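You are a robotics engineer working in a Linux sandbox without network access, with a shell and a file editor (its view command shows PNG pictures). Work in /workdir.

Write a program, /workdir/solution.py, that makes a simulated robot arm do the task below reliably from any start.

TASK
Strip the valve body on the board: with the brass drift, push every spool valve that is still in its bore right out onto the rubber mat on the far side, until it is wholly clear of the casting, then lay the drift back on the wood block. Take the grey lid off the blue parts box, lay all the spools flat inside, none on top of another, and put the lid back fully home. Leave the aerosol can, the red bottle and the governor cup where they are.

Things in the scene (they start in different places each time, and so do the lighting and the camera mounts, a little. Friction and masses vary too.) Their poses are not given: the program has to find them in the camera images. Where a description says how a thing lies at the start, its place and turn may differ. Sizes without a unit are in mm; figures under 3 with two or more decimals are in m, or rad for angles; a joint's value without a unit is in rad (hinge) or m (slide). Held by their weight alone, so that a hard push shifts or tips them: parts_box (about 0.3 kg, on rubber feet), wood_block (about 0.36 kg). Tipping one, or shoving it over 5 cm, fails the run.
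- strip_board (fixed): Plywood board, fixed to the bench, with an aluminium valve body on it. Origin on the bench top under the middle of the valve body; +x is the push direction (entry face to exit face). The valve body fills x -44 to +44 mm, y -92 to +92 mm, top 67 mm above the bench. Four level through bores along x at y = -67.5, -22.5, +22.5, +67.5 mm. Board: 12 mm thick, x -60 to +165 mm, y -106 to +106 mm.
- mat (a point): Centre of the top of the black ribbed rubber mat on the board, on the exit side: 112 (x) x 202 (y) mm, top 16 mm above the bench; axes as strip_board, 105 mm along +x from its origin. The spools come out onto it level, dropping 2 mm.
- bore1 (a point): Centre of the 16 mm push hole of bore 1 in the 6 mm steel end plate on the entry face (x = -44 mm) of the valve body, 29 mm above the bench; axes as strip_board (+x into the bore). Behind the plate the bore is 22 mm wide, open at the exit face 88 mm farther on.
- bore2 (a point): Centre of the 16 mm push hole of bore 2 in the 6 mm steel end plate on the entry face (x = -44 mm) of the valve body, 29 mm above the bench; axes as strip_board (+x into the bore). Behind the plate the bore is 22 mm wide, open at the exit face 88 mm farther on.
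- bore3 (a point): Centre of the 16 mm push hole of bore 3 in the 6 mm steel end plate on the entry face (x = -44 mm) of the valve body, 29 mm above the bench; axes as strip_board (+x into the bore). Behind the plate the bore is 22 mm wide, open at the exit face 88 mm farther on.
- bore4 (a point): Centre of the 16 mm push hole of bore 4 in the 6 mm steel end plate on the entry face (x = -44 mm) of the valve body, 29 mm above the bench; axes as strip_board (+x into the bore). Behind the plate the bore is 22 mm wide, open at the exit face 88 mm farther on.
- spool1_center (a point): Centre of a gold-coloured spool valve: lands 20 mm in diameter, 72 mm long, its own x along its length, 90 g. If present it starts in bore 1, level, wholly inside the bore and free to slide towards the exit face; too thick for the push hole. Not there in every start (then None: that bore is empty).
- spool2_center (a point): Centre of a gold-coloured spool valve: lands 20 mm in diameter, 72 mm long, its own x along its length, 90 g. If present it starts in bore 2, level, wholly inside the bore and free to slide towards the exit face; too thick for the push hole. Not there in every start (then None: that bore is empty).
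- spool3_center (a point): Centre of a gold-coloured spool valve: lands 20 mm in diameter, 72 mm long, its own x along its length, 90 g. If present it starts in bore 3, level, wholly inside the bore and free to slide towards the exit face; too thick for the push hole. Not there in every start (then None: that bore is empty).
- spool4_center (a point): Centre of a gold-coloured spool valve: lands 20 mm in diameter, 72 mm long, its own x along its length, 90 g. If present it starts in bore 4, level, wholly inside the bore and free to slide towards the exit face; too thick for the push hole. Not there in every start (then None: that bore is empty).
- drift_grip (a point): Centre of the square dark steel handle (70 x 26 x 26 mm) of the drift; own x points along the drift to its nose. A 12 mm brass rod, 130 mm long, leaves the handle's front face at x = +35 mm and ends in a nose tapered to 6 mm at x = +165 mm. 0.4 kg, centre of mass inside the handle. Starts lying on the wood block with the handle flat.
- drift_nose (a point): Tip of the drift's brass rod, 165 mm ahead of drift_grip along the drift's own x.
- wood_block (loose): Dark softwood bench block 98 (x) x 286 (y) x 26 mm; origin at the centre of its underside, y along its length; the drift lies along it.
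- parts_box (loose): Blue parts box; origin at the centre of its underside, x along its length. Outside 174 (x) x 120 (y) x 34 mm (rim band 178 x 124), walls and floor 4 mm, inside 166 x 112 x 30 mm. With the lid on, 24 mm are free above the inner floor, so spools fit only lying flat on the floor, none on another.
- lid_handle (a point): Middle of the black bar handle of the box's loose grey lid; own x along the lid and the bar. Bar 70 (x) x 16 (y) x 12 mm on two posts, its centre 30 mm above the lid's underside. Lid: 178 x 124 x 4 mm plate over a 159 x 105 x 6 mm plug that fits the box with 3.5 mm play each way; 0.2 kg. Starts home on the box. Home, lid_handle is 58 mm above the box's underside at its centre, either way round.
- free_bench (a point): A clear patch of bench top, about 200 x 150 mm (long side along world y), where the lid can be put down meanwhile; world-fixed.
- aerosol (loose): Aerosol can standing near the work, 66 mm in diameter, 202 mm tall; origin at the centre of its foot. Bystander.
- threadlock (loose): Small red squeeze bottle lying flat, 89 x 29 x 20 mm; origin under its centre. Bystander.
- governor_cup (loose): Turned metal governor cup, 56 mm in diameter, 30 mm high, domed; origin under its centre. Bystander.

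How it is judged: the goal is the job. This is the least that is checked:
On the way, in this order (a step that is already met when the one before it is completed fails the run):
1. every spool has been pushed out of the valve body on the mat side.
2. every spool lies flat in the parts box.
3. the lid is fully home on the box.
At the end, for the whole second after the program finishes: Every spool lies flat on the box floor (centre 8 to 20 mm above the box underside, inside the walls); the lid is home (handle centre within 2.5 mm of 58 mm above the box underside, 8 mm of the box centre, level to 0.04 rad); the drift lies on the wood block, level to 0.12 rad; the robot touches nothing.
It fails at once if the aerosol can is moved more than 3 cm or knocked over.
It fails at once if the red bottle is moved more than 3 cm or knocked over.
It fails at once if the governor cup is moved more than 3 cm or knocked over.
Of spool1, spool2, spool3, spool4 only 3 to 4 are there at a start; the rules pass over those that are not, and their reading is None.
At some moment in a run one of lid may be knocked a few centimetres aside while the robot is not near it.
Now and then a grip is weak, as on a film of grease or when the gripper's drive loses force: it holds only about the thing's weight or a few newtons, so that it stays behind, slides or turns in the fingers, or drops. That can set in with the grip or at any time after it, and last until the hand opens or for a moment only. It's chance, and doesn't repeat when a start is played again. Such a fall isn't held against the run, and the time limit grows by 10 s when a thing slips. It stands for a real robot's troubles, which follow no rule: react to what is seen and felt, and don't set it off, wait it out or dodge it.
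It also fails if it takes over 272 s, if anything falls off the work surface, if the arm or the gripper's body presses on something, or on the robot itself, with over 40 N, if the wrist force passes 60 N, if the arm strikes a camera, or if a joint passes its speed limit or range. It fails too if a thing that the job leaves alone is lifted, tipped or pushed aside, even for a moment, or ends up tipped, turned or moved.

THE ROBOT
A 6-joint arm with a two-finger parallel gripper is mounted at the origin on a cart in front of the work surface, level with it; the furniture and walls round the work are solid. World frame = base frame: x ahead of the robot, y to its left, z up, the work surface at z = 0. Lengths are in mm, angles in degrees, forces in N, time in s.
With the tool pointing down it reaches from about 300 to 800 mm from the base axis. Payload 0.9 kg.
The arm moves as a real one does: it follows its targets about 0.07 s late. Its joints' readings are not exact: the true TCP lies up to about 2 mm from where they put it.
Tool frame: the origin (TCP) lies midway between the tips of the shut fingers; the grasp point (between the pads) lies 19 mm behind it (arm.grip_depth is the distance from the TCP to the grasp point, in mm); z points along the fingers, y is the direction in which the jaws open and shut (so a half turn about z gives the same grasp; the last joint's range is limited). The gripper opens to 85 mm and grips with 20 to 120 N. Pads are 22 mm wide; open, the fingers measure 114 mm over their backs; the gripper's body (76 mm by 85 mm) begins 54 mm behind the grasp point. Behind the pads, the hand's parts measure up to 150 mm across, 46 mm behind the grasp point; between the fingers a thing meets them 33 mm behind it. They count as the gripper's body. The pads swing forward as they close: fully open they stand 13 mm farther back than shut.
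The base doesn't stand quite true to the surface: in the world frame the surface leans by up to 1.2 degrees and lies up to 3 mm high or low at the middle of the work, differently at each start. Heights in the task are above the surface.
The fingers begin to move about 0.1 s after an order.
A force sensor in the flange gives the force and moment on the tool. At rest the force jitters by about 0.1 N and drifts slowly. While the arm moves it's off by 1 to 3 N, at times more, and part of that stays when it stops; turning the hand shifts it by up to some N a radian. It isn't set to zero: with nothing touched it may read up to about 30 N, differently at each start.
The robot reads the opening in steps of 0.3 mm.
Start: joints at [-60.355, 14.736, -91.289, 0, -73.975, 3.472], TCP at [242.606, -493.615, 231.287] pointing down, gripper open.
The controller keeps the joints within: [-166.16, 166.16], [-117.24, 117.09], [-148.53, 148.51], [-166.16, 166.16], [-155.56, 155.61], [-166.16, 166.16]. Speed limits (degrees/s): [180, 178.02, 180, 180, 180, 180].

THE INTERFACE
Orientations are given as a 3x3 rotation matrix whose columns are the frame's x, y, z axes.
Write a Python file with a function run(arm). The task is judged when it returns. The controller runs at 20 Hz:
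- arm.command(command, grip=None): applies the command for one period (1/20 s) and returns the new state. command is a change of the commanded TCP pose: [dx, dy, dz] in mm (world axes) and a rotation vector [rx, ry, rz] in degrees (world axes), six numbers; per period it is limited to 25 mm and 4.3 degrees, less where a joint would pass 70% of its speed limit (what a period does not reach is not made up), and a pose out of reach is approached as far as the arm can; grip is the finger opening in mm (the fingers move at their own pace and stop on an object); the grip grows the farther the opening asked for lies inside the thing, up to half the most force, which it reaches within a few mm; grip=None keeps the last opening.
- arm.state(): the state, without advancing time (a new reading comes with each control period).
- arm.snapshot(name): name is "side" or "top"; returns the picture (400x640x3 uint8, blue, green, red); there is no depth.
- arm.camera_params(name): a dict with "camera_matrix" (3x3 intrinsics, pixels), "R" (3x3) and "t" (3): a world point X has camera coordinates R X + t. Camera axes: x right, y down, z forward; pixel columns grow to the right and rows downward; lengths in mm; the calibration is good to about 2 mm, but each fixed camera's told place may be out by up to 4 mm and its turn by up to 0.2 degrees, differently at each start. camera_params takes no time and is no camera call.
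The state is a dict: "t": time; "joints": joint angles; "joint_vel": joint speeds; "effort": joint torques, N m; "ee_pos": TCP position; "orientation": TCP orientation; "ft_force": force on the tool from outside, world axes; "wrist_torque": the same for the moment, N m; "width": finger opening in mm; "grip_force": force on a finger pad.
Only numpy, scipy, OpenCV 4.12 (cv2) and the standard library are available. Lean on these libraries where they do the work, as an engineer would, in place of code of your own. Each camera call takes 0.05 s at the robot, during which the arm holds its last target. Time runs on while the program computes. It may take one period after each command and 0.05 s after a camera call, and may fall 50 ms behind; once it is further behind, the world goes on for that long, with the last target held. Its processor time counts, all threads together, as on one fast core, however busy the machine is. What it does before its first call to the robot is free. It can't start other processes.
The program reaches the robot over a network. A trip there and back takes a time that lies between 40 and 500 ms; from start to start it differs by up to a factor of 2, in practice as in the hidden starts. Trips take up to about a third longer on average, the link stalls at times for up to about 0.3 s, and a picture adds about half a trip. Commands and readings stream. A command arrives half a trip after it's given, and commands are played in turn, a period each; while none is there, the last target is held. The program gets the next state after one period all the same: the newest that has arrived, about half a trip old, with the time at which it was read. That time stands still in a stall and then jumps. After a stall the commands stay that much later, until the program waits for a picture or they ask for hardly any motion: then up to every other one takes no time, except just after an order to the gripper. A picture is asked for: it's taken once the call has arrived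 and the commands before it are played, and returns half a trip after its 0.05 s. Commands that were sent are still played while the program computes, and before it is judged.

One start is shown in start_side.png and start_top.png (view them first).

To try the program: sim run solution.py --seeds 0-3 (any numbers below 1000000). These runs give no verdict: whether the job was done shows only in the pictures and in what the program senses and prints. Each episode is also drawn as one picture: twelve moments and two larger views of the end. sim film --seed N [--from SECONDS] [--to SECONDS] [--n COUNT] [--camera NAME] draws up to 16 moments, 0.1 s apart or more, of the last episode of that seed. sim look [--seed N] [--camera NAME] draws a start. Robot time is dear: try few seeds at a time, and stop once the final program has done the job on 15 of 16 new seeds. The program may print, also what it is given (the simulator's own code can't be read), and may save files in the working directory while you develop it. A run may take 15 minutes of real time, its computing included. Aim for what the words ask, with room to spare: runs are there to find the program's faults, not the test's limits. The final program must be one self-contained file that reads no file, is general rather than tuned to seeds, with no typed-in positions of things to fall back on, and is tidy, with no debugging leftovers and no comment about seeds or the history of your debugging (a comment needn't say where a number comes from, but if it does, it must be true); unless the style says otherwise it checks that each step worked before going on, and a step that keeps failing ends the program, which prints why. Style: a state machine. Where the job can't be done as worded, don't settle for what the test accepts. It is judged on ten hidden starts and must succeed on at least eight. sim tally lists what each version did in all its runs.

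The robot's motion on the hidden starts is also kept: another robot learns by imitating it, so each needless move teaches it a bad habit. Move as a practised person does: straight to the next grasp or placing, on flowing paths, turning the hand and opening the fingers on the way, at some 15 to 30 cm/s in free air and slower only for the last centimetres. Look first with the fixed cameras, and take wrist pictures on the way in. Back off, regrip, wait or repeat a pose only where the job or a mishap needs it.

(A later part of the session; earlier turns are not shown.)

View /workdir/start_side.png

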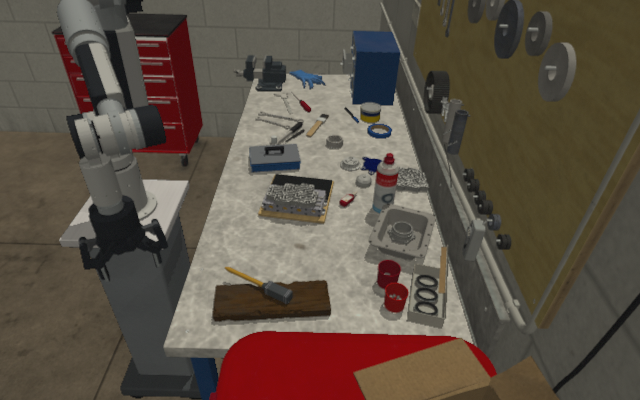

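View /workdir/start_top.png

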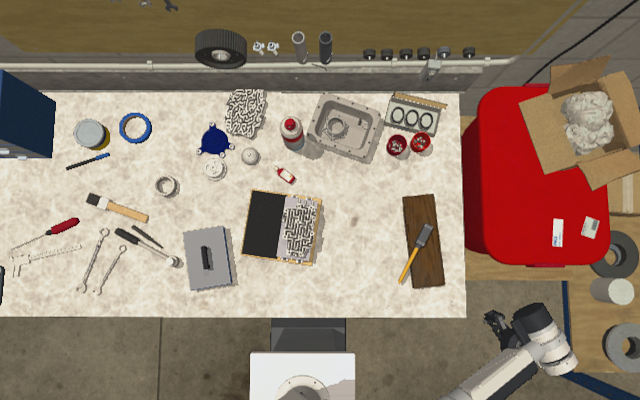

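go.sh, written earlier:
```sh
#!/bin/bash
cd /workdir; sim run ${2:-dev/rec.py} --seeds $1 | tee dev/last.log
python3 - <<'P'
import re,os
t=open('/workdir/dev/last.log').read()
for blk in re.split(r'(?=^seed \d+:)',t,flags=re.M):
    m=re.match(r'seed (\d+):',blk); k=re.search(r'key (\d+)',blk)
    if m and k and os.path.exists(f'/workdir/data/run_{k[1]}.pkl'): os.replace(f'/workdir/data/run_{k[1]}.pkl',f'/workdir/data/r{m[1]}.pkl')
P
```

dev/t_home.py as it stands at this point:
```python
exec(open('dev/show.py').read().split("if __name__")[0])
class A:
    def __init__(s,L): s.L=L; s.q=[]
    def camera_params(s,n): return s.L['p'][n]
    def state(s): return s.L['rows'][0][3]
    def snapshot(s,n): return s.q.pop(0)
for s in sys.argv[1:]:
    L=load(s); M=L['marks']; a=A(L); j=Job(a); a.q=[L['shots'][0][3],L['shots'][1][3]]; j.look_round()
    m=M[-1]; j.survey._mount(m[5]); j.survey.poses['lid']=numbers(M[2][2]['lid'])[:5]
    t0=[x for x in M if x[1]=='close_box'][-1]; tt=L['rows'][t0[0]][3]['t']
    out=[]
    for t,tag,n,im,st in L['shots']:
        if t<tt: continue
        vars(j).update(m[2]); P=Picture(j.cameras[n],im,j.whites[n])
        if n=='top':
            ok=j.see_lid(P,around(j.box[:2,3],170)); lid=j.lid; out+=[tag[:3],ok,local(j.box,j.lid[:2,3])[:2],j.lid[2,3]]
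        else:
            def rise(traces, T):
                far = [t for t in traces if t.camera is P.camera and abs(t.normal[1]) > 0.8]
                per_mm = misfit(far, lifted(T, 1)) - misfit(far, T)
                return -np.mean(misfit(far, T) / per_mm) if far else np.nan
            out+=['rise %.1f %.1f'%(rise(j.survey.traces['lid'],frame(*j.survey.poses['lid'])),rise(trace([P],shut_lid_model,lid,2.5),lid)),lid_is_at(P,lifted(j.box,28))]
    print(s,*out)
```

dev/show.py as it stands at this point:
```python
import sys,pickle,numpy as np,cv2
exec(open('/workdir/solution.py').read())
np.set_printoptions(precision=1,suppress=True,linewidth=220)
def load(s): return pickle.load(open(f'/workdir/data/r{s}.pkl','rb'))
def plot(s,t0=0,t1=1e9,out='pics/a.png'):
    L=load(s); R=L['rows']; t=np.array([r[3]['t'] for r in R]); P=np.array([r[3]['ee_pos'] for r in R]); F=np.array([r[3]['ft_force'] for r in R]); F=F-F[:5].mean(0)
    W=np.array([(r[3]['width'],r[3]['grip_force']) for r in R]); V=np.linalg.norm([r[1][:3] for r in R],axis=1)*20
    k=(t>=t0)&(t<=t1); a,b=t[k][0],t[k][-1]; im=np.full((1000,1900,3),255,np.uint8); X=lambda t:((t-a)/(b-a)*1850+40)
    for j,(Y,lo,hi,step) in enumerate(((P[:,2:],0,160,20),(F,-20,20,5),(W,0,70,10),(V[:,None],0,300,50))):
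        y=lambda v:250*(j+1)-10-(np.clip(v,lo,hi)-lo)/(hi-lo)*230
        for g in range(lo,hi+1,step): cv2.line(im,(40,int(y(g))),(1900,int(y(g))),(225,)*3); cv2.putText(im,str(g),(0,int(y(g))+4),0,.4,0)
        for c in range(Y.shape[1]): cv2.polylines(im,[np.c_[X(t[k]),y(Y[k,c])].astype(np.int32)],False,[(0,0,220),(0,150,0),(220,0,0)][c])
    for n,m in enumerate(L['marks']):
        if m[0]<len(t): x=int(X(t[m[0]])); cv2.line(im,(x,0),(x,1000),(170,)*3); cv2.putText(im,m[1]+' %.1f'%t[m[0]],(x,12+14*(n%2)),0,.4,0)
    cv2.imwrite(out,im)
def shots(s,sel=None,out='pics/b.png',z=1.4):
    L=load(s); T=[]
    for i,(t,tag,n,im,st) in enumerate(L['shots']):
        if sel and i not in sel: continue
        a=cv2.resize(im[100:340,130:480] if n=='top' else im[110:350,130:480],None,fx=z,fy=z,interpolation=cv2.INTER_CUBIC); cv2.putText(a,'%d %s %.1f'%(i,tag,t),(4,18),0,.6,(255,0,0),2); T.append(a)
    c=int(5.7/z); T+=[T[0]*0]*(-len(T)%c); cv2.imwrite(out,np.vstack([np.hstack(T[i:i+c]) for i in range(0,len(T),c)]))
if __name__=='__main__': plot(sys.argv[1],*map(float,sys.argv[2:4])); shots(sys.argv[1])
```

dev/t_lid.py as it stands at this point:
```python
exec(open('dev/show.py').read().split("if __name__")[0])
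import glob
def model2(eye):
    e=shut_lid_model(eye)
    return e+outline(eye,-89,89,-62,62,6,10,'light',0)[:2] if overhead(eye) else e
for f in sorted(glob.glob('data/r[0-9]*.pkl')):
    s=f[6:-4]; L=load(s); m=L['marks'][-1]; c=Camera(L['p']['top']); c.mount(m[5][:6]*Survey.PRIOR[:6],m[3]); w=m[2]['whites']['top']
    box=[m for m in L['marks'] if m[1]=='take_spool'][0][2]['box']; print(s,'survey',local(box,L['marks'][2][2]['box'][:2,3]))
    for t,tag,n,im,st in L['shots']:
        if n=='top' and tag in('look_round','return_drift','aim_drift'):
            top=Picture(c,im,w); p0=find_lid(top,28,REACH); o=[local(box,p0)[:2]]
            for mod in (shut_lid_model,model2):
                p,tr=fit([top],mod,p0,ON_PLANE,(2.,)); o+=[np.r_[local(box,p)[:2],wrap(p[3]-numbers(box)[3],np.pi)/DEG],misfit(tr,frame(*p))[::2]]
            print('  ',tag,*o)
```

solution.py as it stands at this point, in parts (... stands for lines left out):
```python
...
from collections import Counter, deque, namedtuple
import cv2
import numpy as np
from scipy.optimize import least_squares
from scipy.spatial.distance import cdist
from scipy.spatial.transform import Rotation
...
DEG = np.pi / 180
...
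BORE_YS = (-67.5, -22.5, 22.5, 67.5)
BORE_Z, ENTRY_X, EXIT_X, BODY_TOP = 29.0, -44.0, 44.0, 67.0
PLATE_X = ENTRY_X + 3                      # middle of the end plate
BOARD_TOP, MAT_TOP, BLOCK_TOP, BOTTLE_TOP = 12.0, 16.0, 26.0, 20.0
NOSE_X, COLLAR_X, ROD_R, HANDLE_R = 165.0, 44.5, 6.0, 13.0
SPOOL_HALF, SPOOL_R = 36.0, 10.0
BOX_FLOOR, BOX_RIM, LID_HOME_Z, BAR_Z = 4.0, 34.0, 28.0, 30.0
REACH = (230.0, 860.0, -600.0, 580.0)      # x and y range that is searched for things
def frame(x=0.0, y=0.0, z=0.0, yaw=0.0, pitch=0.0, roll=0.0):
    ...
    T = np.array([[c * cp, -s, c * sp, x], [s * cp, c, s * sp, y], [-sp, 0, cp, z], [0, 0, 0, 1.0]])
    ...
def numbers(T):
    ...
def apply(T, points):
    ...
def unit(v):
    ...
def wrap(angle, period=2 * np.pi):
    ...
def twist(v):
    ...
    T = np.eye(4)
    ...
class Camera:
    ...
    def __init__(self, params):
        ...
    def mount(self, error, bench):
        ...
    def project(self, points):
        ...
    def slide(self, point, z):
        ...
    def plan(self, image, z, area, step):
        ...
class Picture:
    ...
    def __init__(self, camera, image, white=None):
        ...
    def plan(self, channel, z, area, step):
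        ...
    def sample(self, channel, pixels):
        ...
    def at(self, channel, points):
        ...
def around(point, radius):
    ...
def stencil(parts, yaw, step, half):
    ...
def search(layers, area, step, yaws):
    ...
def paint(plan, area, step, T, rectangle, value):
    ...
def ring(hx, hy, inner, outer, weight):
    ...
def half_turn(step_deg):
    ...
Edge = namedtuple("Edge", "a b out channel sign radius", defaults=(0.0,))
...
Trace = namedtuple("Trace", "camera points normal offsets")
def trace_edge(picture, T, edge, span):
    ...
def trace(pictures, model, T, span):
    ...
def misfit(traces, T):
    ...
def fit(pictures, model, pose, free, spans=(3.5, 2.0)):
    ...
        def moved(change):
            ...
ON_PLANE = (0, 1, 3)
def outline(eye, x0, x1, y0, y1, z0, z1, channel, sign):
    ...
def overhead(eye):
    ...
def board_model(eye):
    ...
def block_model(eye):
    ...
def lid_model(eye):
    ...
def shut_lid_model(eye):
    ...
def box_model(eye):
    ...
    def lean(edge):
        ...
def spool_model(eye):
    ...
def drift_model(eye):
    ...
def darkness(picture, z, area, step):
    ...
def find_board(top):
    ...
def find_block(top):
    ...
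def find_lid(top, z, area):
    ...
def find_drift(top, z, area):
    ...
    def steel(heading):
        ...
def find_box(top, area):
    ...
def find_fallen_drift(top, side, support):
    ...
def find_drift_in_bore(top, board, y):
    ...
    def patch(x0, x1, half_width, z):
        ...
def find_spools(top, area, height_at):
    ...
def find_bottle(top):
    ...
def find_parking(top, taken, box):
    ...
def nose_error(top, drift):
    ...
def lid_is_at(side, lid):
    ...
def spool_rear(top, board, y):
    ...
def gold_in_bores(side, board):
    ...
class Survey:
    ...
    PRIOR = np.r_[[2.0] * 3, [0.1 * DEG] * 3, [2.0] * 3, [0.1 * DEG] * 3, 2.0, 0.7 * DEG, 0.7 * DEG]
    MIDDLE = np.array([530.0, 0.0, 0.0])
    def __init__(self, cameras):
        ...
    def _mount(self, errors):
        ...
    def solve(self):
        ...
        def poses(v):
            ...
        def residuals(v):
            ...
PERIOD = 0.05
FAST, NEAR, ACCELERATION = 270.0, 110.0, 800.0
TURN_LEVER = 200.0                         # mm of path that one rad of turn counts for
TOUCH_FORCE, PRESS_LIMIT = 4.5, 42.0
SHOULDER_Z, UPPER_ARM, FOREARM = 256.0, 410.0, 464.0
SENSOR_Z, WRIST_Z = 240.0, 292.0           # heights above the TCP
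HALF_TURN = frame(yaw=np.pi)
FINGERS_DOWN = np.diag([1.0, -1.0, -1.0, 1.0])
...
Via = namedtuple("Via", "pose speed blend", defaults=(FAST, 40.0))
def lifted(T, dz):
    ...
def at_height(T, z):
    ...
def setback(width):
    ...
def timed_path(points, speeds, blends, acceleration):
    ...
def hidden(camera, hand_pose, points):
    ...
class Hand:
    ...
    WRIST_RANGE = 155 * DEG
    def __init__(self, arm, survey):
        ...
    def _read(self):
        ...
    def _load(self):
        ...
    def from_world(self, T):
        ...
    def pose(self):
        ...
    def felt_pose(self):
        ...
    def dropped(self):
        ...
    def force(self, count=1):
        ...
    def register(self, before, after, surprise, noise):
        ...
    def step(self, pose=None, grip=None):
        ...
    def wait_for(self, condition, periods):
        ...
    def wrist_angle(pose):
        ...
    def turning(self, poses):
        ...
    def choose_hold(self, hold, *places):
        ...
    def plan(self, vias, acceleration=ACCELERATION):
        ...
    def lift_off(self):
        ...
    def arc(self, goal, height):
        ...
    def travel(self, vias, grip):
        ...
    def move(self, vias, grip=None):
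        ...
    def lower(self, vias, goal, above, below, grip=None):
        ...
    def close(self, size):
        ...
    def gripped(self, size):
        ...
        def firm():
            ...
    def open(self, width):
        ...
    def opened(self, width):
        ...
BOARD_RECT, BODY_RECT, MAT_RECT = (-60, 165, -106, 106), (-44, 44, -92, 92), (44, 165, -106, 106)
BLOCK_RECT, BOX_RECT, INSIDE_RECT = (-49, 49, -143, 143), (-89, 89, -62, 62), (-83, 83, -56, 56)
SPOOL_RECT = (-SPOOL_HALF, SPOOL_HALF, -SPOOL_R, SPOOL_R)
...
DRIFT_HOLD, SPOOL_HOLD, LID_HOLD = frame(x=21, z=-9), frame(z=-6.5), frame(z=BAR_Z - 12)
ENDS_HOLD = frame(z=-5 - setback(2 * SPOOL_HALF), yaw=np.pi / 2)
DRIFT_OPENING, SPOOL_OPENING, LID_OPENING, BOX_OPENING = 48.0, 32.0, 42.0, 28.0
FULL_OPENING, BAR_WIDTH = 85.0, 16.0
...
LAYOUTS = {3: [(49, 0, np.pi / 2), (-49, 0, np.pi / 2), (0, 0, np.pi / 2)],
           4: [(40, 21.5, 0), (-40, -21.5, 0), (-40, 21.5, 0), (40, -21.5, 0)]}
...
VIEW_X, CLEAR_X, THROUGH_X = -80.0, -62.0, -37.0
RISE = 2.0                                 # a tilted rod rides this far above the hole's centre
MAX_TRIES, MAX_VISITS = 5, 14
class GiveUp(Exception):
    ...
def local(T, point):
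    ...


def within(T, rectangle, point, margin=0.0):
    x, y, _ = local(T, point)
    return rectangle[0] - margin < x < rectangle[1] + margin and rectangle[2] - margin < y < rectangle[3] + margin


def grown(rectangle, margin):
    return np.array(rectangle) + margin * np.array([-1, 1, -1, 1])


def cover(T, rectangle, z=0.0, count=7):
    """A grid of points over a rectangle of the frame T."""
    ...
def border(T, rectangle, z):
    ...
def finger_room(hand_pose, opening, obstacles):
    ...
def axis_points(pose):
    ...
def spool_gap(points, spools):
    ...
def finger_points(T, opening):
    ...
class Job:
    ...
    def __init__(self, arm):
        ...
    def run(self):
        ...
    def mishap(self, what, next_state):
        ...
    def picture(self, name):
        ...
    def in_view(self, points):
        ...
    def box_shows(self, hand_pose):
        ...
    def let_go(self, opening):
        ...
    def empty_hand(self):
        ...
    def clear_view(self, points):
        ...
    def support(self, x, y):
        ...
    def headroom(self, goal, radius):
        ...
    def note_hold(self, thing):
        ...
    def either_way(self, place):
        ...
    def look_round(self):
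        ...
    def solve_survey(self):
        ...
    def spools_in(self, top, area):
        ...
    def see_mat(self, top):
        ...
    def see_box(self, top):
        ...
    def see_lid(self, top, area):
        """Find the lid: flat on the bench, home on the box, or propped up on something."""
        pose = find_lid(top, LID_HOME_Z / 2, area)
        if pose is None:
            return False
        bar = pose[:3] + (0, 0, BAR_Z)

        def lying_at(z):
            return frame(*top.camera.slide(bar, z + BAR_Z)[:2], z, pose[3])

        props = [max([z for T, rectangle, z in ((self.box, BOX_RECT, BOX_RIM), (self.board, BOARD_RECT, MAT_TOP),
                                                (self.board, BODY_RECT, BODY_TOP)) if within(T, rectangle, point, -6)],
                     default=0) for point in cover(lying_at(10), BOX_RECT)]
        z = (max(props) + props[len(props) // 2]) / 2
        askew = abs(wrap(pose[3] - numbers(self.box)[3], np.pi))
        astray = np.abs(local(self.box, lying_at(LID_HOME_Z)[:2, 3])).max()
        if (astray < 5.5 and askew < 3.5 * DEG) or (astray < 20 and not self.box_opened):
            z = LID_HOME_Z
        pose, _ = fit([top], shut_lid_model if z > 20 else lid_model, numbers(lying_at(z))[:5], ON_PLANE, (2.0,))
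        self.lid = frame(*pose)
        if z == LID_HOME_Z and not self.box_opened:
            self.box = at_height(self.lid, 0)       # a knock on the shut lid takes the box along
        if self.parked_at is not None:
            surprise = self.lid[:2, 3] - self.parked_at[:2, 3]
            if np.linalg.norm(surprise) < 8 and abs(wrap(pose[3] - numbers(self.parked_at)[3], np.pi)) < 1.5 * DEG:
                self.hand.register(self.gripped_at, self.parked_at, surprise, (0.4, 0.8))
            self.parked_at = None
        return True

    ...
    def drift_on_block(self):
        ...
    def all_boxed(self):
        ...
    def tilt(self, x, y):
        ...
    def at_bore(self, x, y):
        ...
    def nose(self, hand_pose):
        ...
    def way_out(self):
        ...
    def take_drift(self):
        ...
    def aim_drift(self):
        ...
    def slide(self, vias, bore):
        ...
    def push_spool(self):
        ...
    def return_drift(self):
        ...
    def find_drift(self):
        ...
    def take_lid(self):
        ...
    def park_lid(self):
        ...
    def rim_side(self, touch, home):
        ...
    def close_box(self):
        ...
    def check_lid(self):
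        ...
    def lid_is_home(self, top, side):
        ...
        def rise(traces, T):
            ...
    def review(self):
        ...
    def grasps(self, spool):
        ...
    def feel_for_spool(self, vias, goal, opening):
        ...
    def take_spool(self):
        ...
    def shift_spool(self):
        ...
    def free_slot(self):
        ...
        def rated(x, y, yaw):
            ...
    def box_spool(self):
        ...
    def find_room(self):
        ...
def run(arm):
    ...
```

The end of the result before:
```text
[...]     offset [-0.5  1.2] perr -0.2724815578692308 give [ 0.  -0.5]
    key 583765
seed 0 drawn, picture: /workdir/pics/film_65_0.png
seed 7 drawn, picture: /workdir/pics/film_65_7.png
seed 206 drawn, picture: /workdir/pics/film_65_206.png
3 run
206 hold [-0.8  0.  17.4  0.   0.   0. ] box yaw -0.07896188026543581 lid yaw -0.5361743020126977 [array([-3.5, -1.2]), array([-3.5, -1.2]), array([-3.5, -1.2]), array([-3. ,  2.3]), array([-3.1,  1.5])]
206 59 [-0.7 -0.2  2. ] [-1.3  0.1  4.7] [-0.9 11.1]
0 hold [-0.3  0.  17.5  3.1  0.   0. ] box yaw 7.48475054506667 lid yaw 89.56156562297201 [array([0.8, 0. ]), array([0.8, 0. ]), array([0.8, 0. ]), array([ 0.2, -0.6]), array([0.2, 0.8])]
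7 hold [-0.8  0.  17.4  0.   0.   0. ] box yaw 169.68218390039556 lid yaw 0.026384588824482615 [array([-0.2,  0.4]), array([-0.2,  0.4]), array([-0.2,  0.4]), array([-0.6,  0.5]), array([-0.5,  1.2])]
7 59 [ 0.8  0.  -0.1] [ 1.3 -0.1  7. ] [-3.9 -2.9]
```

```bash
cd /workdir && python3 dev/show.py 206 24 56; python3 dev/t_home.py 206 2>&1 | tail -1; python3 -c "
exec(open('dev/show.py').read().split('if __name__')[0])
L=load(206); S=L['shots']; 
tp=[s for s in S if s[2]=='top']; sd=[s for s in S if s[2]=='side']
z=lambda im,x,y:cv2.resize(im[y:y+80,x:x+90],None,fx=7,fy=7,interpolation=cv2.INTER_CUBIC)
B=L['marks'][-1][2]['box']; c=[Camera(L['p'][n]).project(B[:3,3]+(0,0,30)).astype(int)-(45,40) for n in ('top','side')]
cv2.imwrite('pics/b.png',np.vstack([np.hstack([z(s[3],*c[0]) for s in (tp[0],tp[-2],tp[-1])]),np.hstack([z(s[3],*c[1]) for s in (sd[0],sd[-2],sd[-1])])]))"
```

View /workdir/pics/b.png

```text
NameError: name 'lid' is not defined. Did you mean: 'id'?
```

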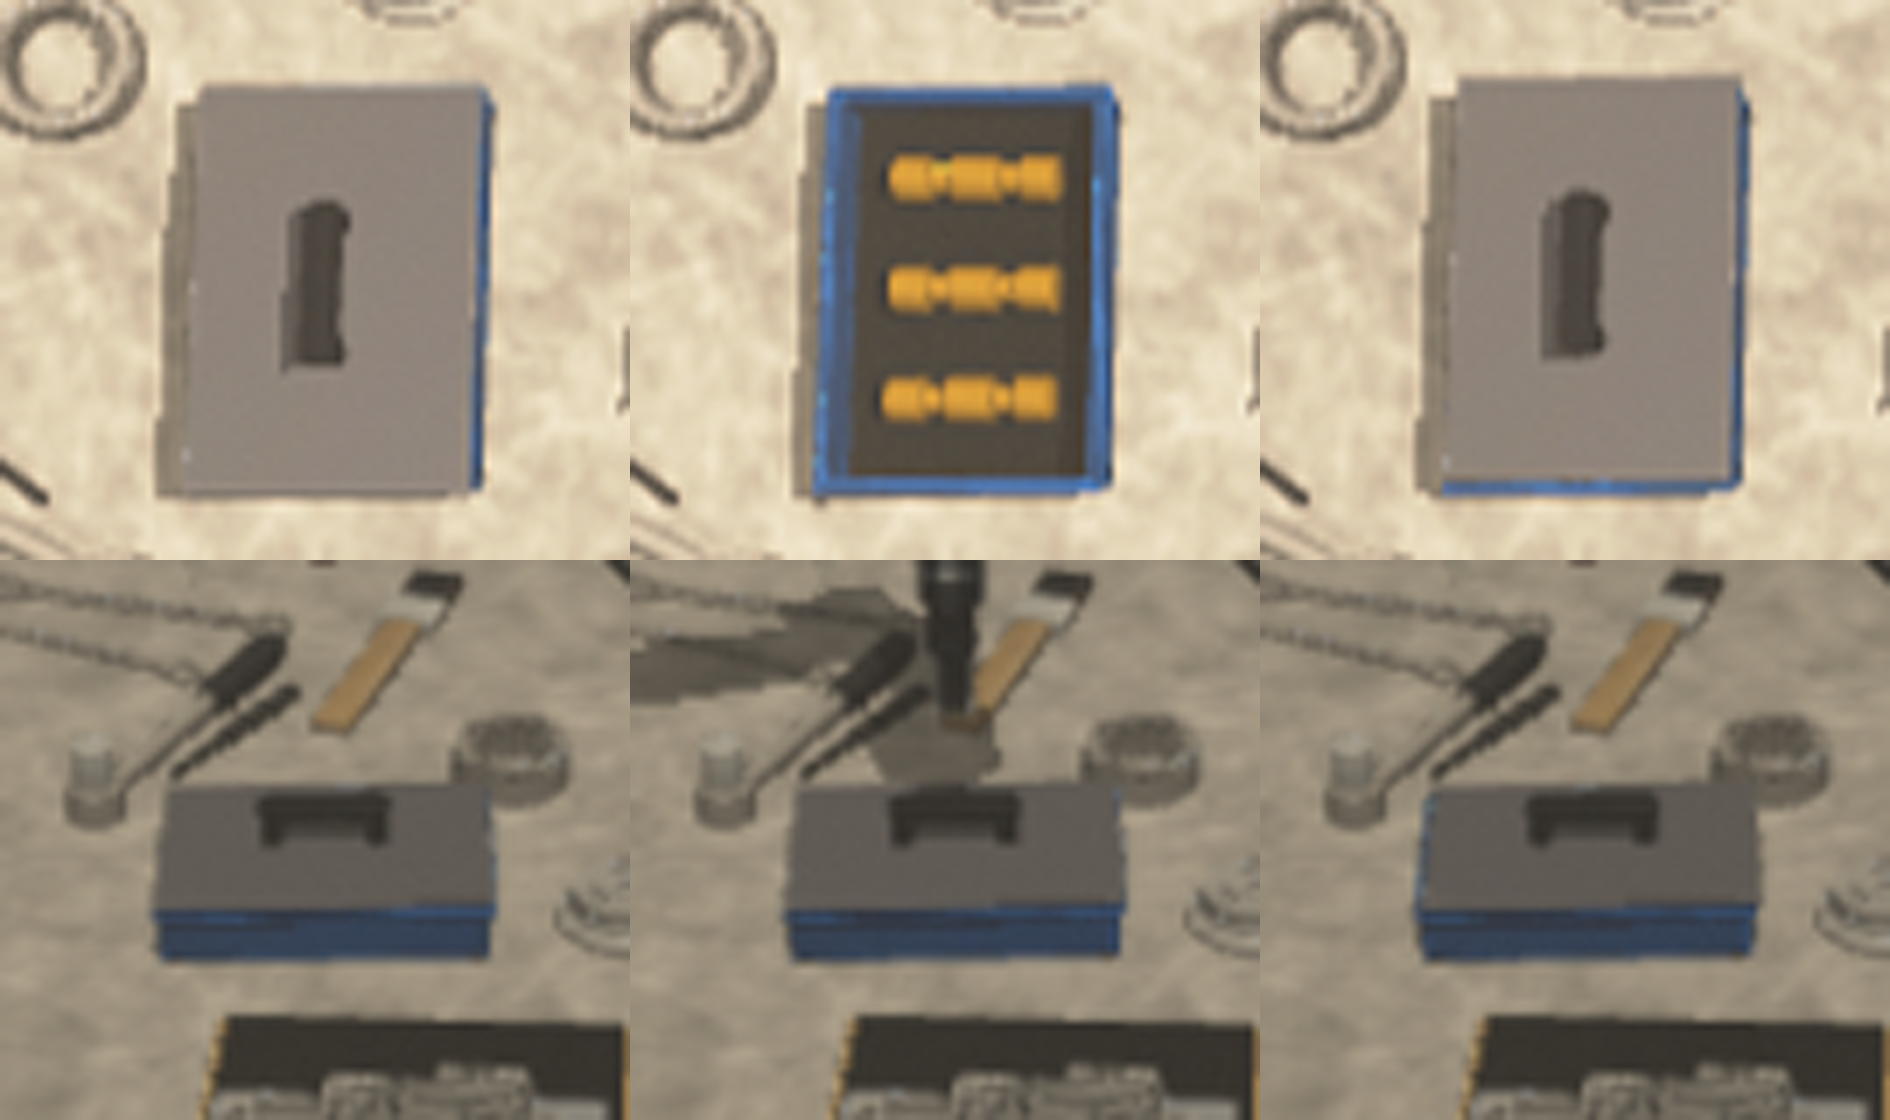

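```bash
cd /workdir && python3 - <<'P'
def sub(path,a,b):
    s=open(path).read(); assert s.count(a)==1,(a,s.count(a)); open(path,'w').write(s.replace(a,b))
J='dev/p3_job.py'
sub(J,'''        def lying_at(z):
            return frame(*top.camera.slide(bar, z + BAR_Z)[:2], z, pose[3])
''','''        def lying_at(z):
            guess = (*top.camera.slide(bar, z + BAR_Z)[:2], z, pose[3], 0)
            return frame(*fit([top], shut_lid_model if z > 20 else lid_model, guess, ON_PLANE, (2.0,))[0])
''')
sub(J,"for point in cover(lying_at(10), BOX_RECT)]","for point in cover(frame(*pose), BOX_RECT)]")
sub(J,'''        askew = abs(wrap(pose[3] - numbers(self.box)[3], np.pi))
        astray = np.abs(local(self.box, lying_at(LID_HOME_Z)[:2, 3])).max()
        if (astray < 5.5 and askew < 3.5 * DEG) or (astray < 20 and not self.box_opened):
            z = LID_HOME_Z
        pose, _ = fit([top], shut_lid_model if z > 20 else lid_model, numbers(lying_at(z))[:5], ON_PLANE, (2.0,))
        self.lid = frame(*pose)
        if z == LID_HOME_Z and not self.box_opened:
''','''        shut = lying_at(LID_HOME_Z)
        astray = np.abs(local(self.box, shut[:2, 3])).max()
        home = (astray < 5.5 and askew(shut, self.box) < 3.5 * DEG) or (astray < 20 and not self.box_opened)
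        self.lid = shut if home else lying_at(z)
        if home and not self.box_opened:
''')
sub(J,"abs(wrap(pose[3] - numbers(self.parked_at)[3], np.pi)) < 1.5","askew(self.lid, self.parked_at) < 1.5")
sub(J,'''def grown(''','''def askew(a, b):
    """Angle between the lengths of two things that look the same either way round."""
    return abs(wrap(numbers(a)[3] - numbers(b)[3], np.pi))


def grown(''')
P
cat dev/p1_vision.py dev/p2_motion.py dev/p3_job.py > solution.py; python3 -m pyflakes solution.py; awk 'length>120' solution.py; sed -i 's/^    out=\[\]/    out=[]; lid=lifted(m[2]["box"],28)/' dev/t_home.py; python3 dev/t_home.py 209 2 3 5 6 9 10 11 13 206; sed -n '/# .* the lid$/,/# .* the spools$/p' solution.py; for n in $(grep -oE "^[A-Z_, ]+ =" solution.py | tr -d '=,'; grep -oE "def [a-z_]+" solution.py | cut -c5-); do c=$(grep -cw $n solution.py); [ $c -lt 2 ] && echo unused $n; done
```

```text
209 clo True [-0.1  2.7] 28.0 dev True [-0.2  2.7] 28.0 rise -0.0 0.0 True
2 clo True [ 0. -0.] 28.0 rise -0.3 -0.1 True dev True [0. 0.] 28.0 rise -0.3 -0.1 True
3 clo True [2.4 3. ] 28.0 rise -0.7 -0.3 True dev True [2.2 3.1] 28.0 rise -0.7 -0.7 True
5 clo True [ 1.1 -0.4] 28.0 rise 0.1 -4.7 True dev True [ 1.1 -0.4] 28.0 rise 0.1 -1.2 True
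6 clo True [3.6 1.7] 28.0 rise 0.1 0.6 True dev True [3.7 1.8] 28.0 rise 0.1 0.1 True
9 clo True [-2.3  1.8] 28.0 dev True [-2.8  1.8] 28.0 rise -0.3 -0.4 True
10 clo True [0.5 2.5] 28.0 dev True [0.5 2.7] 28.0 rise -0.1 0.0 True
11 clo True [-2.5 -1.2] 28.0 dev True [-2.8 -1.2] 28.0 rise -0.9 -0.6 True
13 clo True [-1.3 -1.2] 28.0 rise 0.3 0.8 True dev True [-1.2 -1.3] 28.0 rise 0.3 0.1 True
206 rise -0.8 2.3 True dev True [2.3 5.3] 34.0 rise -0.8 -6.5 True
    # ------------------------------------------------------------ the lid

    def take_lid(self):
        hand = self.hand
        self.hold_known = self.lid[2, 3] in (LID_HOME_Z, 0)
        self.hold = hand.choose_hold(LID_HOLD, self.lid)
        goal = self.lid @ self.hold
        over = hand.arc(goal, max(self.headroom(goal, 40), goal[2, 3] + 55))
        if self.hold_known:
            # The lid can be knocked until the hand is close, so it gets a last glance from just above.
            hand.move(over + [Via(lifted(goal, 30), 200)], LID_OPENING)
            if not lid_is_at(self.picture("side"), self.lid):
                return self.mishap("the lid has moved", self.review)
            hand.move([Via(goal, NEAR)])
        elif hand.lower(over, goal, 32, 12, LID_OPENING + 12) is not None:
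            hand.move([Via(lifted(hand.pose, 5), 50)])
        hand.close(BAR_WIDTH)
        top = self.picture("top")
        if not hand.gripped(BAR_WIDTH):
            hand.open(LID_OPENING)
            hand.opened(LID_OPENING)
            return self.mishap("the lid was not gripped", self.review)
        if not self.drift_stowed:
            laid, drift = self.drift, find_drift(top, BLOCK_TOP + HANDLE_R, around(apply(self.drift, (65, 0, 0)), 150))
            self.drift = laid if drift is None else frame(*drift)
            if drift is None or not self.drift_on_block:
                return self.mishap("the drift is not on the block", self.find_drift)
            surprise = apply(self.drift, (100, 0, 0)) - apply(laid, (100, 0, 0))
            if np.linalg.norm(surprise) < 9:
                hand.register(self.gripped_at, laid, surprise, (1.5, 3.0))
        self.note_hold(self.lid)
        self.box_opened = self.drift_stowed = True
        if not (self.all_boxed and self.hold_known):
            return self.park_lid
        if self.lid[2, 3] == 0 and self.box_shows(hand.pose):
            self.loose = self.see_box(top)
            if not self.all_boxed:
                return self.mishap("the spools do not all lie flat in the box", self.review)
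        return self.close_box

    def park_lid(self):
        hand = self.hand
        goal = self.either_way(self.parking)
        height = max(self.headroom(goal, 115) + LID_HOLD[2, 3], hand.pose[2, 3] + 30) + (0 if self.hold_known else 20)
        touch = hand.lower(hand.arc(goal, height), goal, 6 if self.hold_known else 28, 5 * self.hold_known)
        if hand.dropped:
            return self.mishap("the lid was dropped", self.review)
        if touch is not None and abs(touch) < 4.5 and self.lid[2, 3] == LID_HOME_Z and not hand.grip_changed:
            self.parking_error = touch
        self.lid = at_height(goal @ np.linalg.inv(self.hold), 0)
        self.parked_at = self.lid if self.hold_known and not hand.grip_changed else None
        top = self.let_go(SPOOL_OPENING)
        if self.boxed or not self.in_view(cover(self.board, (70, 130, -75, 75), 26)):
            return self.review
        if self.in_view(cover(self.box, grown(BOX_RECT, 4), BOX_RIM)):
            self.see_box(top)
        self.see_mat(top)
        return self.take_spool if len(self.loose) == self.spool_count else self.review

    def rim_side(self, touch, home):
        """Which way from the middle the lid's plug has landed on the rim, going by height and moment; else None."""
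        if touch is None or touch < 2.2 or self.hand.grip_changed:
            return None
        moment = home[:3, :3].T @ self.hand.touch_load[3:]
        side = np.array([-moment[1] / 80, moment[0] / 52]) / max(self.hand.touch_load[2], 1)
        lean = max(np.abs(side).max(), 1e-6)
        return side / lean if touch < 9 and (touch > 4.5 or lean > 0.4) else None

    def close_box(self):
        hand = self.hand
        home = goal = self.either_way(lifted(self.box, LID_HOME_Z - self.parking_error))
        height = max(self.headroom(goal, 115) + LID_HOLD[2, 3], goal[2, 3] + 40)
        touch, shift = hand.lower(hand.arc(goal, height), goal, 10, 0.5), np.zeros(2)
        for _ in range(MAX_TRIES):
            side = self.rim_side(touch, home)
            if side is None:
                break
            shift = np.clip(shift - 3 * side, -5, 5)
            goal = home @ frame(*shift)
            hand.move([Via(at_height(hand.pose, goal[2, 3] + 10), 50)])
            hand.wait_for(lambda: hand.felt_pose[2, 3] > goal[2, 3] + 8.5, 10)
            touch = hand.lower([], goal, 9, 0.5)
        if hand.dropped:
            return self.mishap("the lid was dropped", self.review)
        felt_home = touch is None or touch < 2.2
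        hand.open(SPOOL_OPENING)
        hand.opened(SPOOL_OPENING)
        if felt_home:
            hand.move(hand.lift_off() + [Via(lifted(hand.pose, 80))])
            if lid_is_at(self.picture("side"), lifted(self.box, LID_HOME_Z)):
                return None
        return self.check_lid

    def check_lid(self):
        """The lid did not feel quite home: stand back and look."""
        top, side = self.clear_view(cover(self.box, grown(BOX_RECT, 50)))
        return None if self.lid_is_home(top, side) else self.mishap("the lid is not home", self.review)

    def lid_is_home(self, top, side):
        """The lid is over the box, and as low in it as it was at the start."""
        if not self.see_lid(top, around(self.box[:2, 3], 170)) or self.lid[2, 3] != LID_HOME_Z:
            return False

        def rise(traces, T):
            far = [t for t in traces if t.camera is side.camera and abs(t.normal[1]) > 0.8]
            per_mm = misfit(far, lifted(T, 1)) - misfit(far, T)
            return -np.mean(misfit(far, T) / per_mm) if far else np.nan

        at_start = rise(self.survey.traces["lid"], frame(*self.survey.poses["lid"]))
        now = rise(trace([side], shut_lid_model, self.lid, 2.5), self.lid)
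        return not now - at_start > 2

    def review(self):
        """After a mishap at the box: find the lid and every spool again, and go on with what is left to do."""
        points = np.r_[cover(self.board, grown(MAT_RECT, 40)), cover(self.box, grown(BOX_RECT, 50)),
                       cover(self.parking, grown(BOX_RECT, 30)), cover(at_height(self.hand.pose, 0), BOX_RECT)]
        self.empty_hand()
        top, side = self.clear_view(points)
        self.parked_at = None
        if not self.see_lid(top, REACH):
            return self.mishap("the lid was not found", self.review)
        if self.lid[2, 3] > 0:
            return None if self.all_boxed and self.lid_is_home(top, side) else self.take_lid
        self.loose = self.see_box(top)
        self.loose += [s for s in self.spools_in(top, REACH) if not within(self.box, BOX_RECT, s)]
        if self.loose:
            return self.take_spool
        return self.take_lid if self.all_boxed else self.mishap("a spool was not found", self.review)

    # ------------------------------------------------------------ the spools
```

```bash
cd /workdir && sed -i 's/return not now - at_start > 2/return now - at_start < 2/' dev/p3_job.py && cat dev/p1_vision.py dev/p2_motion.py dev/p3_job.py > solution.py && sim run solution.py --seeds 300-305
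```

```text
seed 300: ran (57.02 s, 0.95 s of it while the program computed)
  peaks (forces smoothed over 0.04 s; joint_speed as a share of its limit): {'wrist_N': 26.49, 'joint_speed': 0.44}
  printed:
    Done: the spools are boxed, the lid is home and the drift is on its block.
seed 301: ran (64.92 s, 1.64 s of it while the program computed)
  peaks (forces smoothed over 0.04 s; joint_speed as a share of its limit): {'wrist_N': 23.06, 'joint_speed': 0.42}
  printed:
    50.9 s: the lid was dropped
    Done: the spools are boxed, the lid is home and the drift is on its block.
seed 302: ran (68.58 s, 1.18 s of it while the program computed)
  peaks (forces smoothed over 0.04 s; joint_speed as a share of its limit): {'wrist_N': 28.88, 'joint_speed': 0.37}
  printed:
    Done: the spools are boxed, the lid is home and the drift is on its block.
seed 303: ran (65.45 s, 1.05 s of it while the program computed)
  peaks (forces smoothed over 0.04 s; joint_speed as a share of its limit): {'wrist_N': 26.82, 'joint_speed': 0.43}
  printed:
    Done: the spools are boxed, the lid is home and the drift is on its block.
seed 304: ran (69.57 s, 1.57 s of it while the program computed)
  peaks (forces smoothed over 0.04 s; joint_speed as a share of its limit): {'wrist_N': 32.5, 'joint_speed': 0.36}
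  printed:
    59.5 s: the lid was dropped
    Done: the spools are boxed, the lid is home and the drift is on its block.
seed 305: ran (67.55 s, 0.92 s of it while the program computed)
  peaks (forces smoothed over 0.04 s; joint_speed as a share of its limit): {'wrist_N': 19.92, 'joint_speed': 0.32}
  printed:
    Done: the spools are boxed, the lid is home and the drift is on its block.
seed 300 drawn, picture: /workdir/pics/film_71_300.png
seed 301 drawn, picture: /workdir/pics/film_71_301.png
seed 302 drawn, picture: /workdir/pics/film_71_302.png
seed 303 drawn, picture: /workdir/pics/film_71_303.png
seed 304 drawn, picture: /workdir/pics/film_71_304.png
seed 305 drawn, picture: /workdir/pics/film_71_305.png
6 run
```

```bash
cd /workdir && sim run solution.py --seeds 306-310
```

```text
seed 306: ran (58.29 s, 1.07 s of it while the program computed)
  peaks (forces smoothed over 0.04 s; joint_speed as a share of its limit): {'wrist_N': 31.69, 'joint_speed': 0.4}
  printed:
    Done: the spools are boxed, the lid is home and the drift is on its block.
seed 307: ran (77.68 s, 2.91 s of it while the program computed)
  peaks (forces smoothed over 0.04 s; joint_speed as a share of its limit): {'wrist_N': 34.59, 'joint_speed': 0.4}
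  printed:
    62.2 s: the lid has moved
    65.7 s: the lid has moved
    69.3 s: the lid has moved
    72.8 s: the lid has moved
    76.3 s: the lid has moved
    Stopped: the lid has moved, 5 times.
seed 308: ran (52.48 s, 0.94 s of it while the program computed)
  peaks (forces smoothed over 0.04 s; joint_speed as a share of its limit): {'wrist_N': 31.25, 'joint_speed': 0.26}
  printed:
    Done: the spools are boxed, the lid is home and the drift is on its block.
seed 309: ran (52.47 s, 0.97 s of it while the program computed)
  peaks (forces smoothed over 0.04 s; joint_speed as a share of its limit): {'wrist_N': 21.88, 'joint_speed': 0.3}
  printed:
    Done: the spools are boxed, the lid is home and the drift is on its block.
seed 310: ran (76.94 s, 2.8 s of it while the program computed)
  peaks (forces smoothed over 0.04 s; joint_speed as a share of its limit): {'wrist_N': 22.07, 'joint_speed': 0.3}
  printed:
    60.5 s: the lid has moved
    64.3 s: the lid has moved
    68.1 s: the lid has moved
    71.8 s: the lid has moved
    75.6 s: the lid has moved
    Stopped: the lid has moved, 5 times.
seed 306 drawn, picture: /workdir/pics/film_76_306.png
seed 307 drawn, picture: /workdir/pics/film_76_307.png
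seed 308 drawn, picture: /workdir/pics/film_76_308.png
seed 309 drawn, picture: /workdir/pics/film_76_309.png
seed 310 drawn, picture: /workdir/pics/film_76_310.png
5 run
```

```bash
cd /workdir && dev/go.sh 307,310 | cut -c1-200; cat > dev/t_glance.py <<'P'
exec(open('dev/show.py').read().split("if __name__")[0])
T=[]
for s in sys.argv[1:]:
    L=load(s); M=L['marks']; R=L['rows']; n=0
    for i,m in enumerate(M):
        if m[1]!='take_lid' or m[2]['lid'][2,3]!=0: continue
        t0=R[m[0]][3]['t']; sh=[x for x in L['shots'] if x[0]>t0 and x[1]=='take_lid' and x[2]=='side']
        if not sh or n>1: continue
        n+=1
        cams={k:Camera(L['p'][k]) for k in L['p']}; sv=Survey(cams); sv._mount(m[5]); lid=m[2]['lid']
        P=Picture(cams['side'],sh[0][3],m[2]['whites']['side'])
        b=apply(lid, [(x, 0, BAR_Z + 2) for x in range(-26, 27, 4)]); p=apply(lid, [(x, y, 10) for x in (-70, 70) for y in (-45, 0, 45)])
        print(s,lid_is_at(P,lid),P.at('grey',b)*100,P.at('grey',p)*100,numbers(lid)[3]/DEG)
        c=cams['side'].project(lid[:3,3]).astype(int)-(45,55); z=cv2.resize(sh[0][3][c[1]:c[1]+90,c[0]:c[0]+90],None,fx=5,fy=5,interpolation=cv2.INTER_CUBIC)
        for u in cams['side'].project(np.r_[b,p]): cv2.circle(z,tuple(((u-c+.5)*5).astype(int)),2,(0,0,255),-1)
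        T.append(z)
T+=[T[0]*0]*(-len(T)%4); cv2.imwrite('pics/b.png',np.vstack([np.hstack(T[i:i+4]) for i in range(0,len(T),4)]))
P
python3 dev/t_glance.py 307 310 0 7 206 209 12 13 14 15
```

View /workdir/pics/b.png

```text
seed 307: ran (86.3 s, 3.1 s of it while the program computed)
  peaks (forces smoothed over 0.04 s; joint_speed as a share of its limit): {'wrist_N': 35.67, 'joint_speed': 0.4}
  printed:
    63.1 s: the lid has moved
    66.5 s: the lid has moved
    70.2 s: the lid has moved
    73.7 s: the lid has moved
    DONE
    FINAL lid [-1.7  0.5  0. ] 0.1155342058943447
    look_round@0.0 take_drift@0.3 aim_drift@4.2 push_spool@6.1 push_spool@8.7 push_spool@12.2 push_spool@15.8 return_drift@19.2 take_lid@23.2 park_lid@28.2 take_spool@32.4 box_spool@35.7 take_spool@38
    offset [1.6 3. ] perr 1.1802031716121775 give [ 0.  -0.2]
    key 589891
seed 310: ran (77.63 s, 2.96 s of it while the program computed)
  peaks (forces smoothed over 0.04 s; joint_speed as a share of its limit): {'wrist_N': 22.21, 'joint_speed': 0.3}
  printed:
    61.0 s: the lid has moved
    64.9 s: the lid has moved
    68.7 s: the lid has moved
    72.4 s: the lid has moved
    76.2 s: the lid has moved
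    Traceback (most recent call last):
      File "/workdir/dev/rec.py", line 28, in run
        job.fresh=True; state=state()
                              ~~~~~^^
      File "<string>", line 1313, in take_lid
      File "<string>", line 943, in mishap
    program.GiveUp: the lid has moved, 5 times
    
    look_round@0.0 take_drift@0.3 aim_drift@4.6 push_spool@6.9 push_spool@9.4 push_spool@12.9 push_spool@16.4 return_drift@19.9 take_lid@23.8 park_lid@28.1 take_spool@32.1 box_spool@35.4 take_spool@38
    offset [-1.4  3.4] perr -0.22709358711208338 give [0. 0.]
    key 616192
seed 307 drawn, picture: /workdir/pics/film_78_307.png
seed 310 drawn, picture: /workdir/pics/film_78_310.png
2 run
307 False [24.8 24.9 24.9 24.7 24.9 25.2 26.1 36.  47.9 30.7 26.3 27.6 27.8 27.4] [46.1 62.1 62.8 29.3 61.6 61.5] 165.19229646663882
307 False [25.1 24.1 24.4 25.1 24.4 24.9 25.3 28.1 39.2 48.1 31.9 27.7 28.  27.7] [46.  62.1 62.7 25.1 61.5 61.2] 165.20183512694865
310 False [29.6 27.9 27.4 27.7 28.3 27.9 38.9 55.4 36.2 32.7 32.7 33.6 36.8 31.3] [69.8 69.8 69.3 69.7 70.  69.8] 165.70142119249388
310 False [30.4 28.6 27.2 27.5 27.9 28.  29.6 43.5 52.5 34.7 31.  30.5 34.2 42. ] [69.6 69.3 69.3 69.9 70.1 69.4] 165.71249759744572
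0 True [9.2 7.7 7.6 8.5 8.1 7.3 7.9 9.9 7.6 8.7 8.8 8.2 8.5 7.6] [63.1 33.  63.1 63.  62.3 35.4] 89.56156562297201
7 True [ 8.3  6.3  6.7  8.3 10.9 11.5 11.8  9.8  7.4  8.6  9.   8.2 10.4 11.1] [54.5 54.9 27.8 60.  59.5 59.7] 0.026384588824482615
206 True [29.6 29.5 29.7 28.3 29.  29.1 28.6 30.5 28.5 28.7 30.7 31.2 30.2 30.6] [62.9 62.6 61.8 62.9 62.9 62.9] -0.5361743020126977
209 True [27.2 27.6 27.4 27.1 26.3 25.6 29.  32.9 31.9 34.6 36.3 29.5 25.6 25.7] [61.5 61.  61.5 37.8 46.2 60.9] 164.90806617709524
12 True [10.5  7.5  6.9  6.9  6.5  8.6  7.9  8.9 24.  27.9 12.2 11.3 13.3 12.2] [57.6 57.5 57.1 50.1 57.2 57. ] 165.2232438147964
13 True [16.3 13.9 10.3  7.9  6.7  7.2  7.3  7.7  7.4  7.   7.3  8.6  9.7  9.4] [61.6 61.9 61.6 37.  32.1 23.6] 90.65614994202515
14 True [17.3 17.5 18.7 35.4 27.2 25.1 22.6 34.8 25.3 10.9  9.8 10.8  8.9  9.6] [64.1 63.7 64.3 64.4 51.1 33. ] -0.15800491134570285
15 True [13.2 12.9 12.9 12.2 11.7 11.8 12.5  9.4  7.3  6.1  5.9  6.8  7.1  7.1] [58.9 58.6 58.6 54.1 30.3 23. ] 90.62422349453722
```

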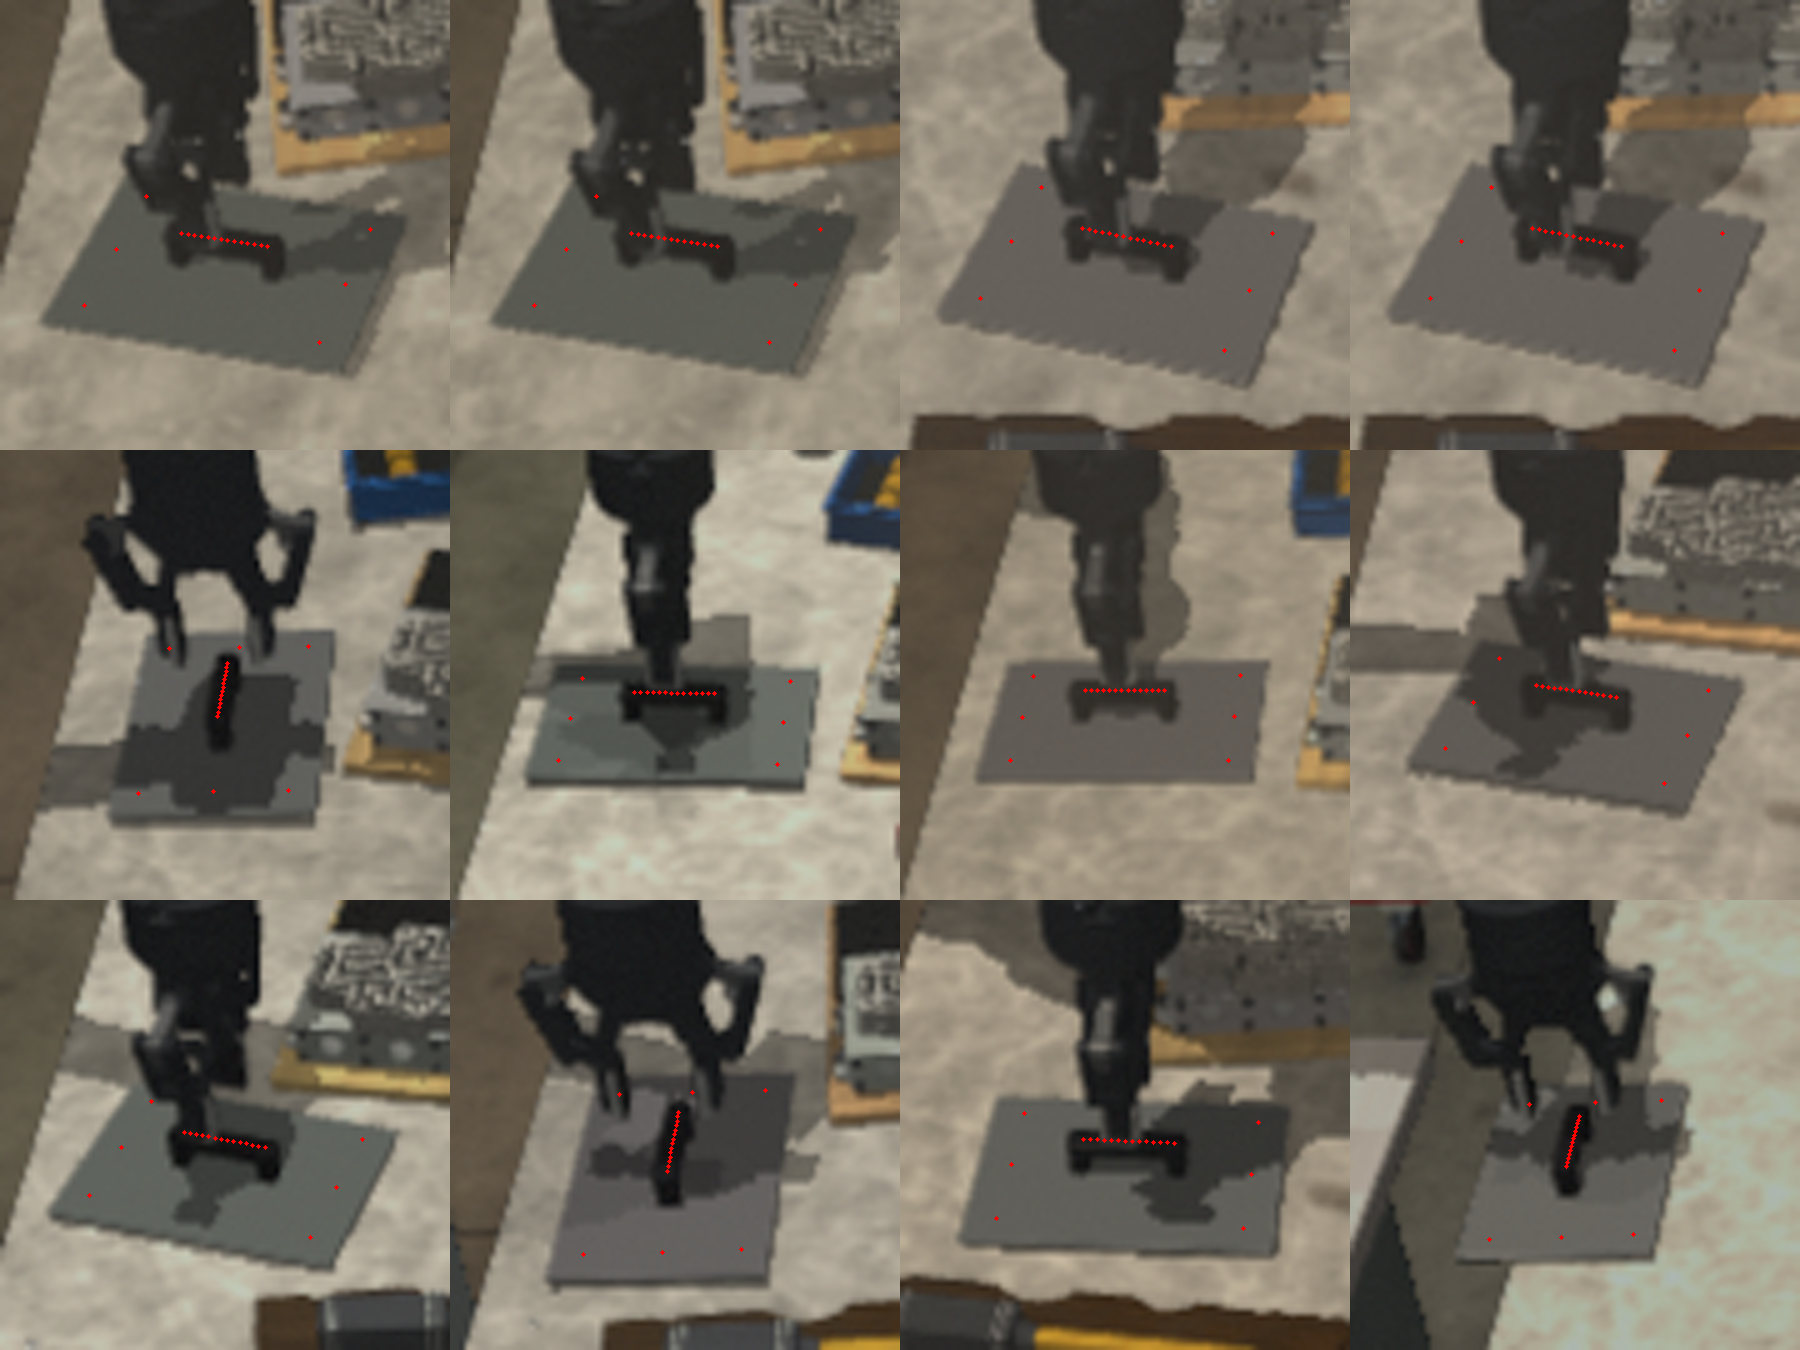

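```bash
cd /workdir && cat > dev/t_glance2.py <<'P'
import glob
exec(open('dev/show.py').read().split("if __name__")[0])
def stats(P,lid,dz):
    bar=P.at('grey',apply(lid,[(x,0,BAR_Z+dz) for x in range(-26,27,4)])); pl=P.at('grey',apply(lid,[(x,y,10) for x in (-70,70) for y in (-45,0,45)]))
    r=np.sort(bar/np.percentile(pl,75)); return r[7],r[10],r[13]
rows=[];neg=[]
for f in glob.glob('data/r[0-9]*.pkl'):
    L=pickle.load(open(f,'rb')); M=L['marks']; R=L['rows']
    for i,m in enumerate(M):
        if m[1]!='take_lid' or m[2]['lid'][2,3] not in(0,28) or m[0]>=len(R): continue
        t0=R[m[0]][3]['t']; sh=[x for x in L['shots'] if t0<x[0]<t0+6 and x[1]=='take_lid' and x[2]=='side']
        if not sh: continue
        cams={k:Camera(L['p'][k]) for k in L['p']}; sv=Survey(cams); sv._mount(m[5]); lid=m[2]['lid']
        P=Picture(cams['side'],sh[0][3],m[2]['whites']['side'])
        rows.append([stats(P,lid,dz) for dz in (2,0,-2)])
        if max(rows[-1][1])>0.7: print(f,lid[2,3],np.array(rows[-1])[1]*100)
        for sh_ in ((0,30),(0,-30),(20,22),(-20,22),(20,-22),(-20,-22),(0,42),(0,-42)): neg.append([stats(P,lid@frame(*sh_),dz) for dz in (2,0,-2)])
rows=np.array(rows); neg=np.array(neg); print(len(rows)); print(rows.max(0)*100); print(np.percentile(rows,90,axis=0)*100)
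for a,b in ((1,.75),(.6,.7),(.56,.66),(.55,.6)): print(a,b,[((neg[:,k,0]<a)&(neg[:,k,1]<b)).mean().round(2) for k in range(3)])
P
python3 dev/t_glance2.py
```

```text
data/r310.pkl 0.0 [48.  51.4 77.1]
data/r310.pkl 0.0 [44.3 49.9 77.1]
data/r310.pkl 0.0 [44.2 51.5 75.8]
data/r310.pkl 0.0 [44.5 50.2 76.9]
data/r310.pkl 0.0 [45.4 49.8 76. ]
data/r307.pkl 0.0 [43.  44.6 75.4]
data/r307.pkl 0.0 [44.6 45.5 77. ]
data/r307.pkl 0.0 [43.7 47.2 74.6]
data/r307.pkl 0.0 [44.  47.1 75.7]
data/r307.pkl 0.0 [44.1 46.4 74.5]
51
[[57.3 57.9 79.3]
 [56.8 57.6 77.1]
 [56.6 57.9 79.3]]
[[49.3 51.9 75.5]
 [48.8 51.4 75.8]
 [47.8 51.6 76.1]]
1 0.75 [np.float64(0.55), np.float64(0.58), np.float64(0.59)]
0.6 0.7 [np.float64(0.3), np.float64(0.31), np.float64(0.32)]
0.56 0.66 [np.float64(0.22), np.float64(0.24), np.float64(0.24)]
0.55 0.6 [np.float64(0.18), np.float64(0.19), np.float64(0.21)]
```

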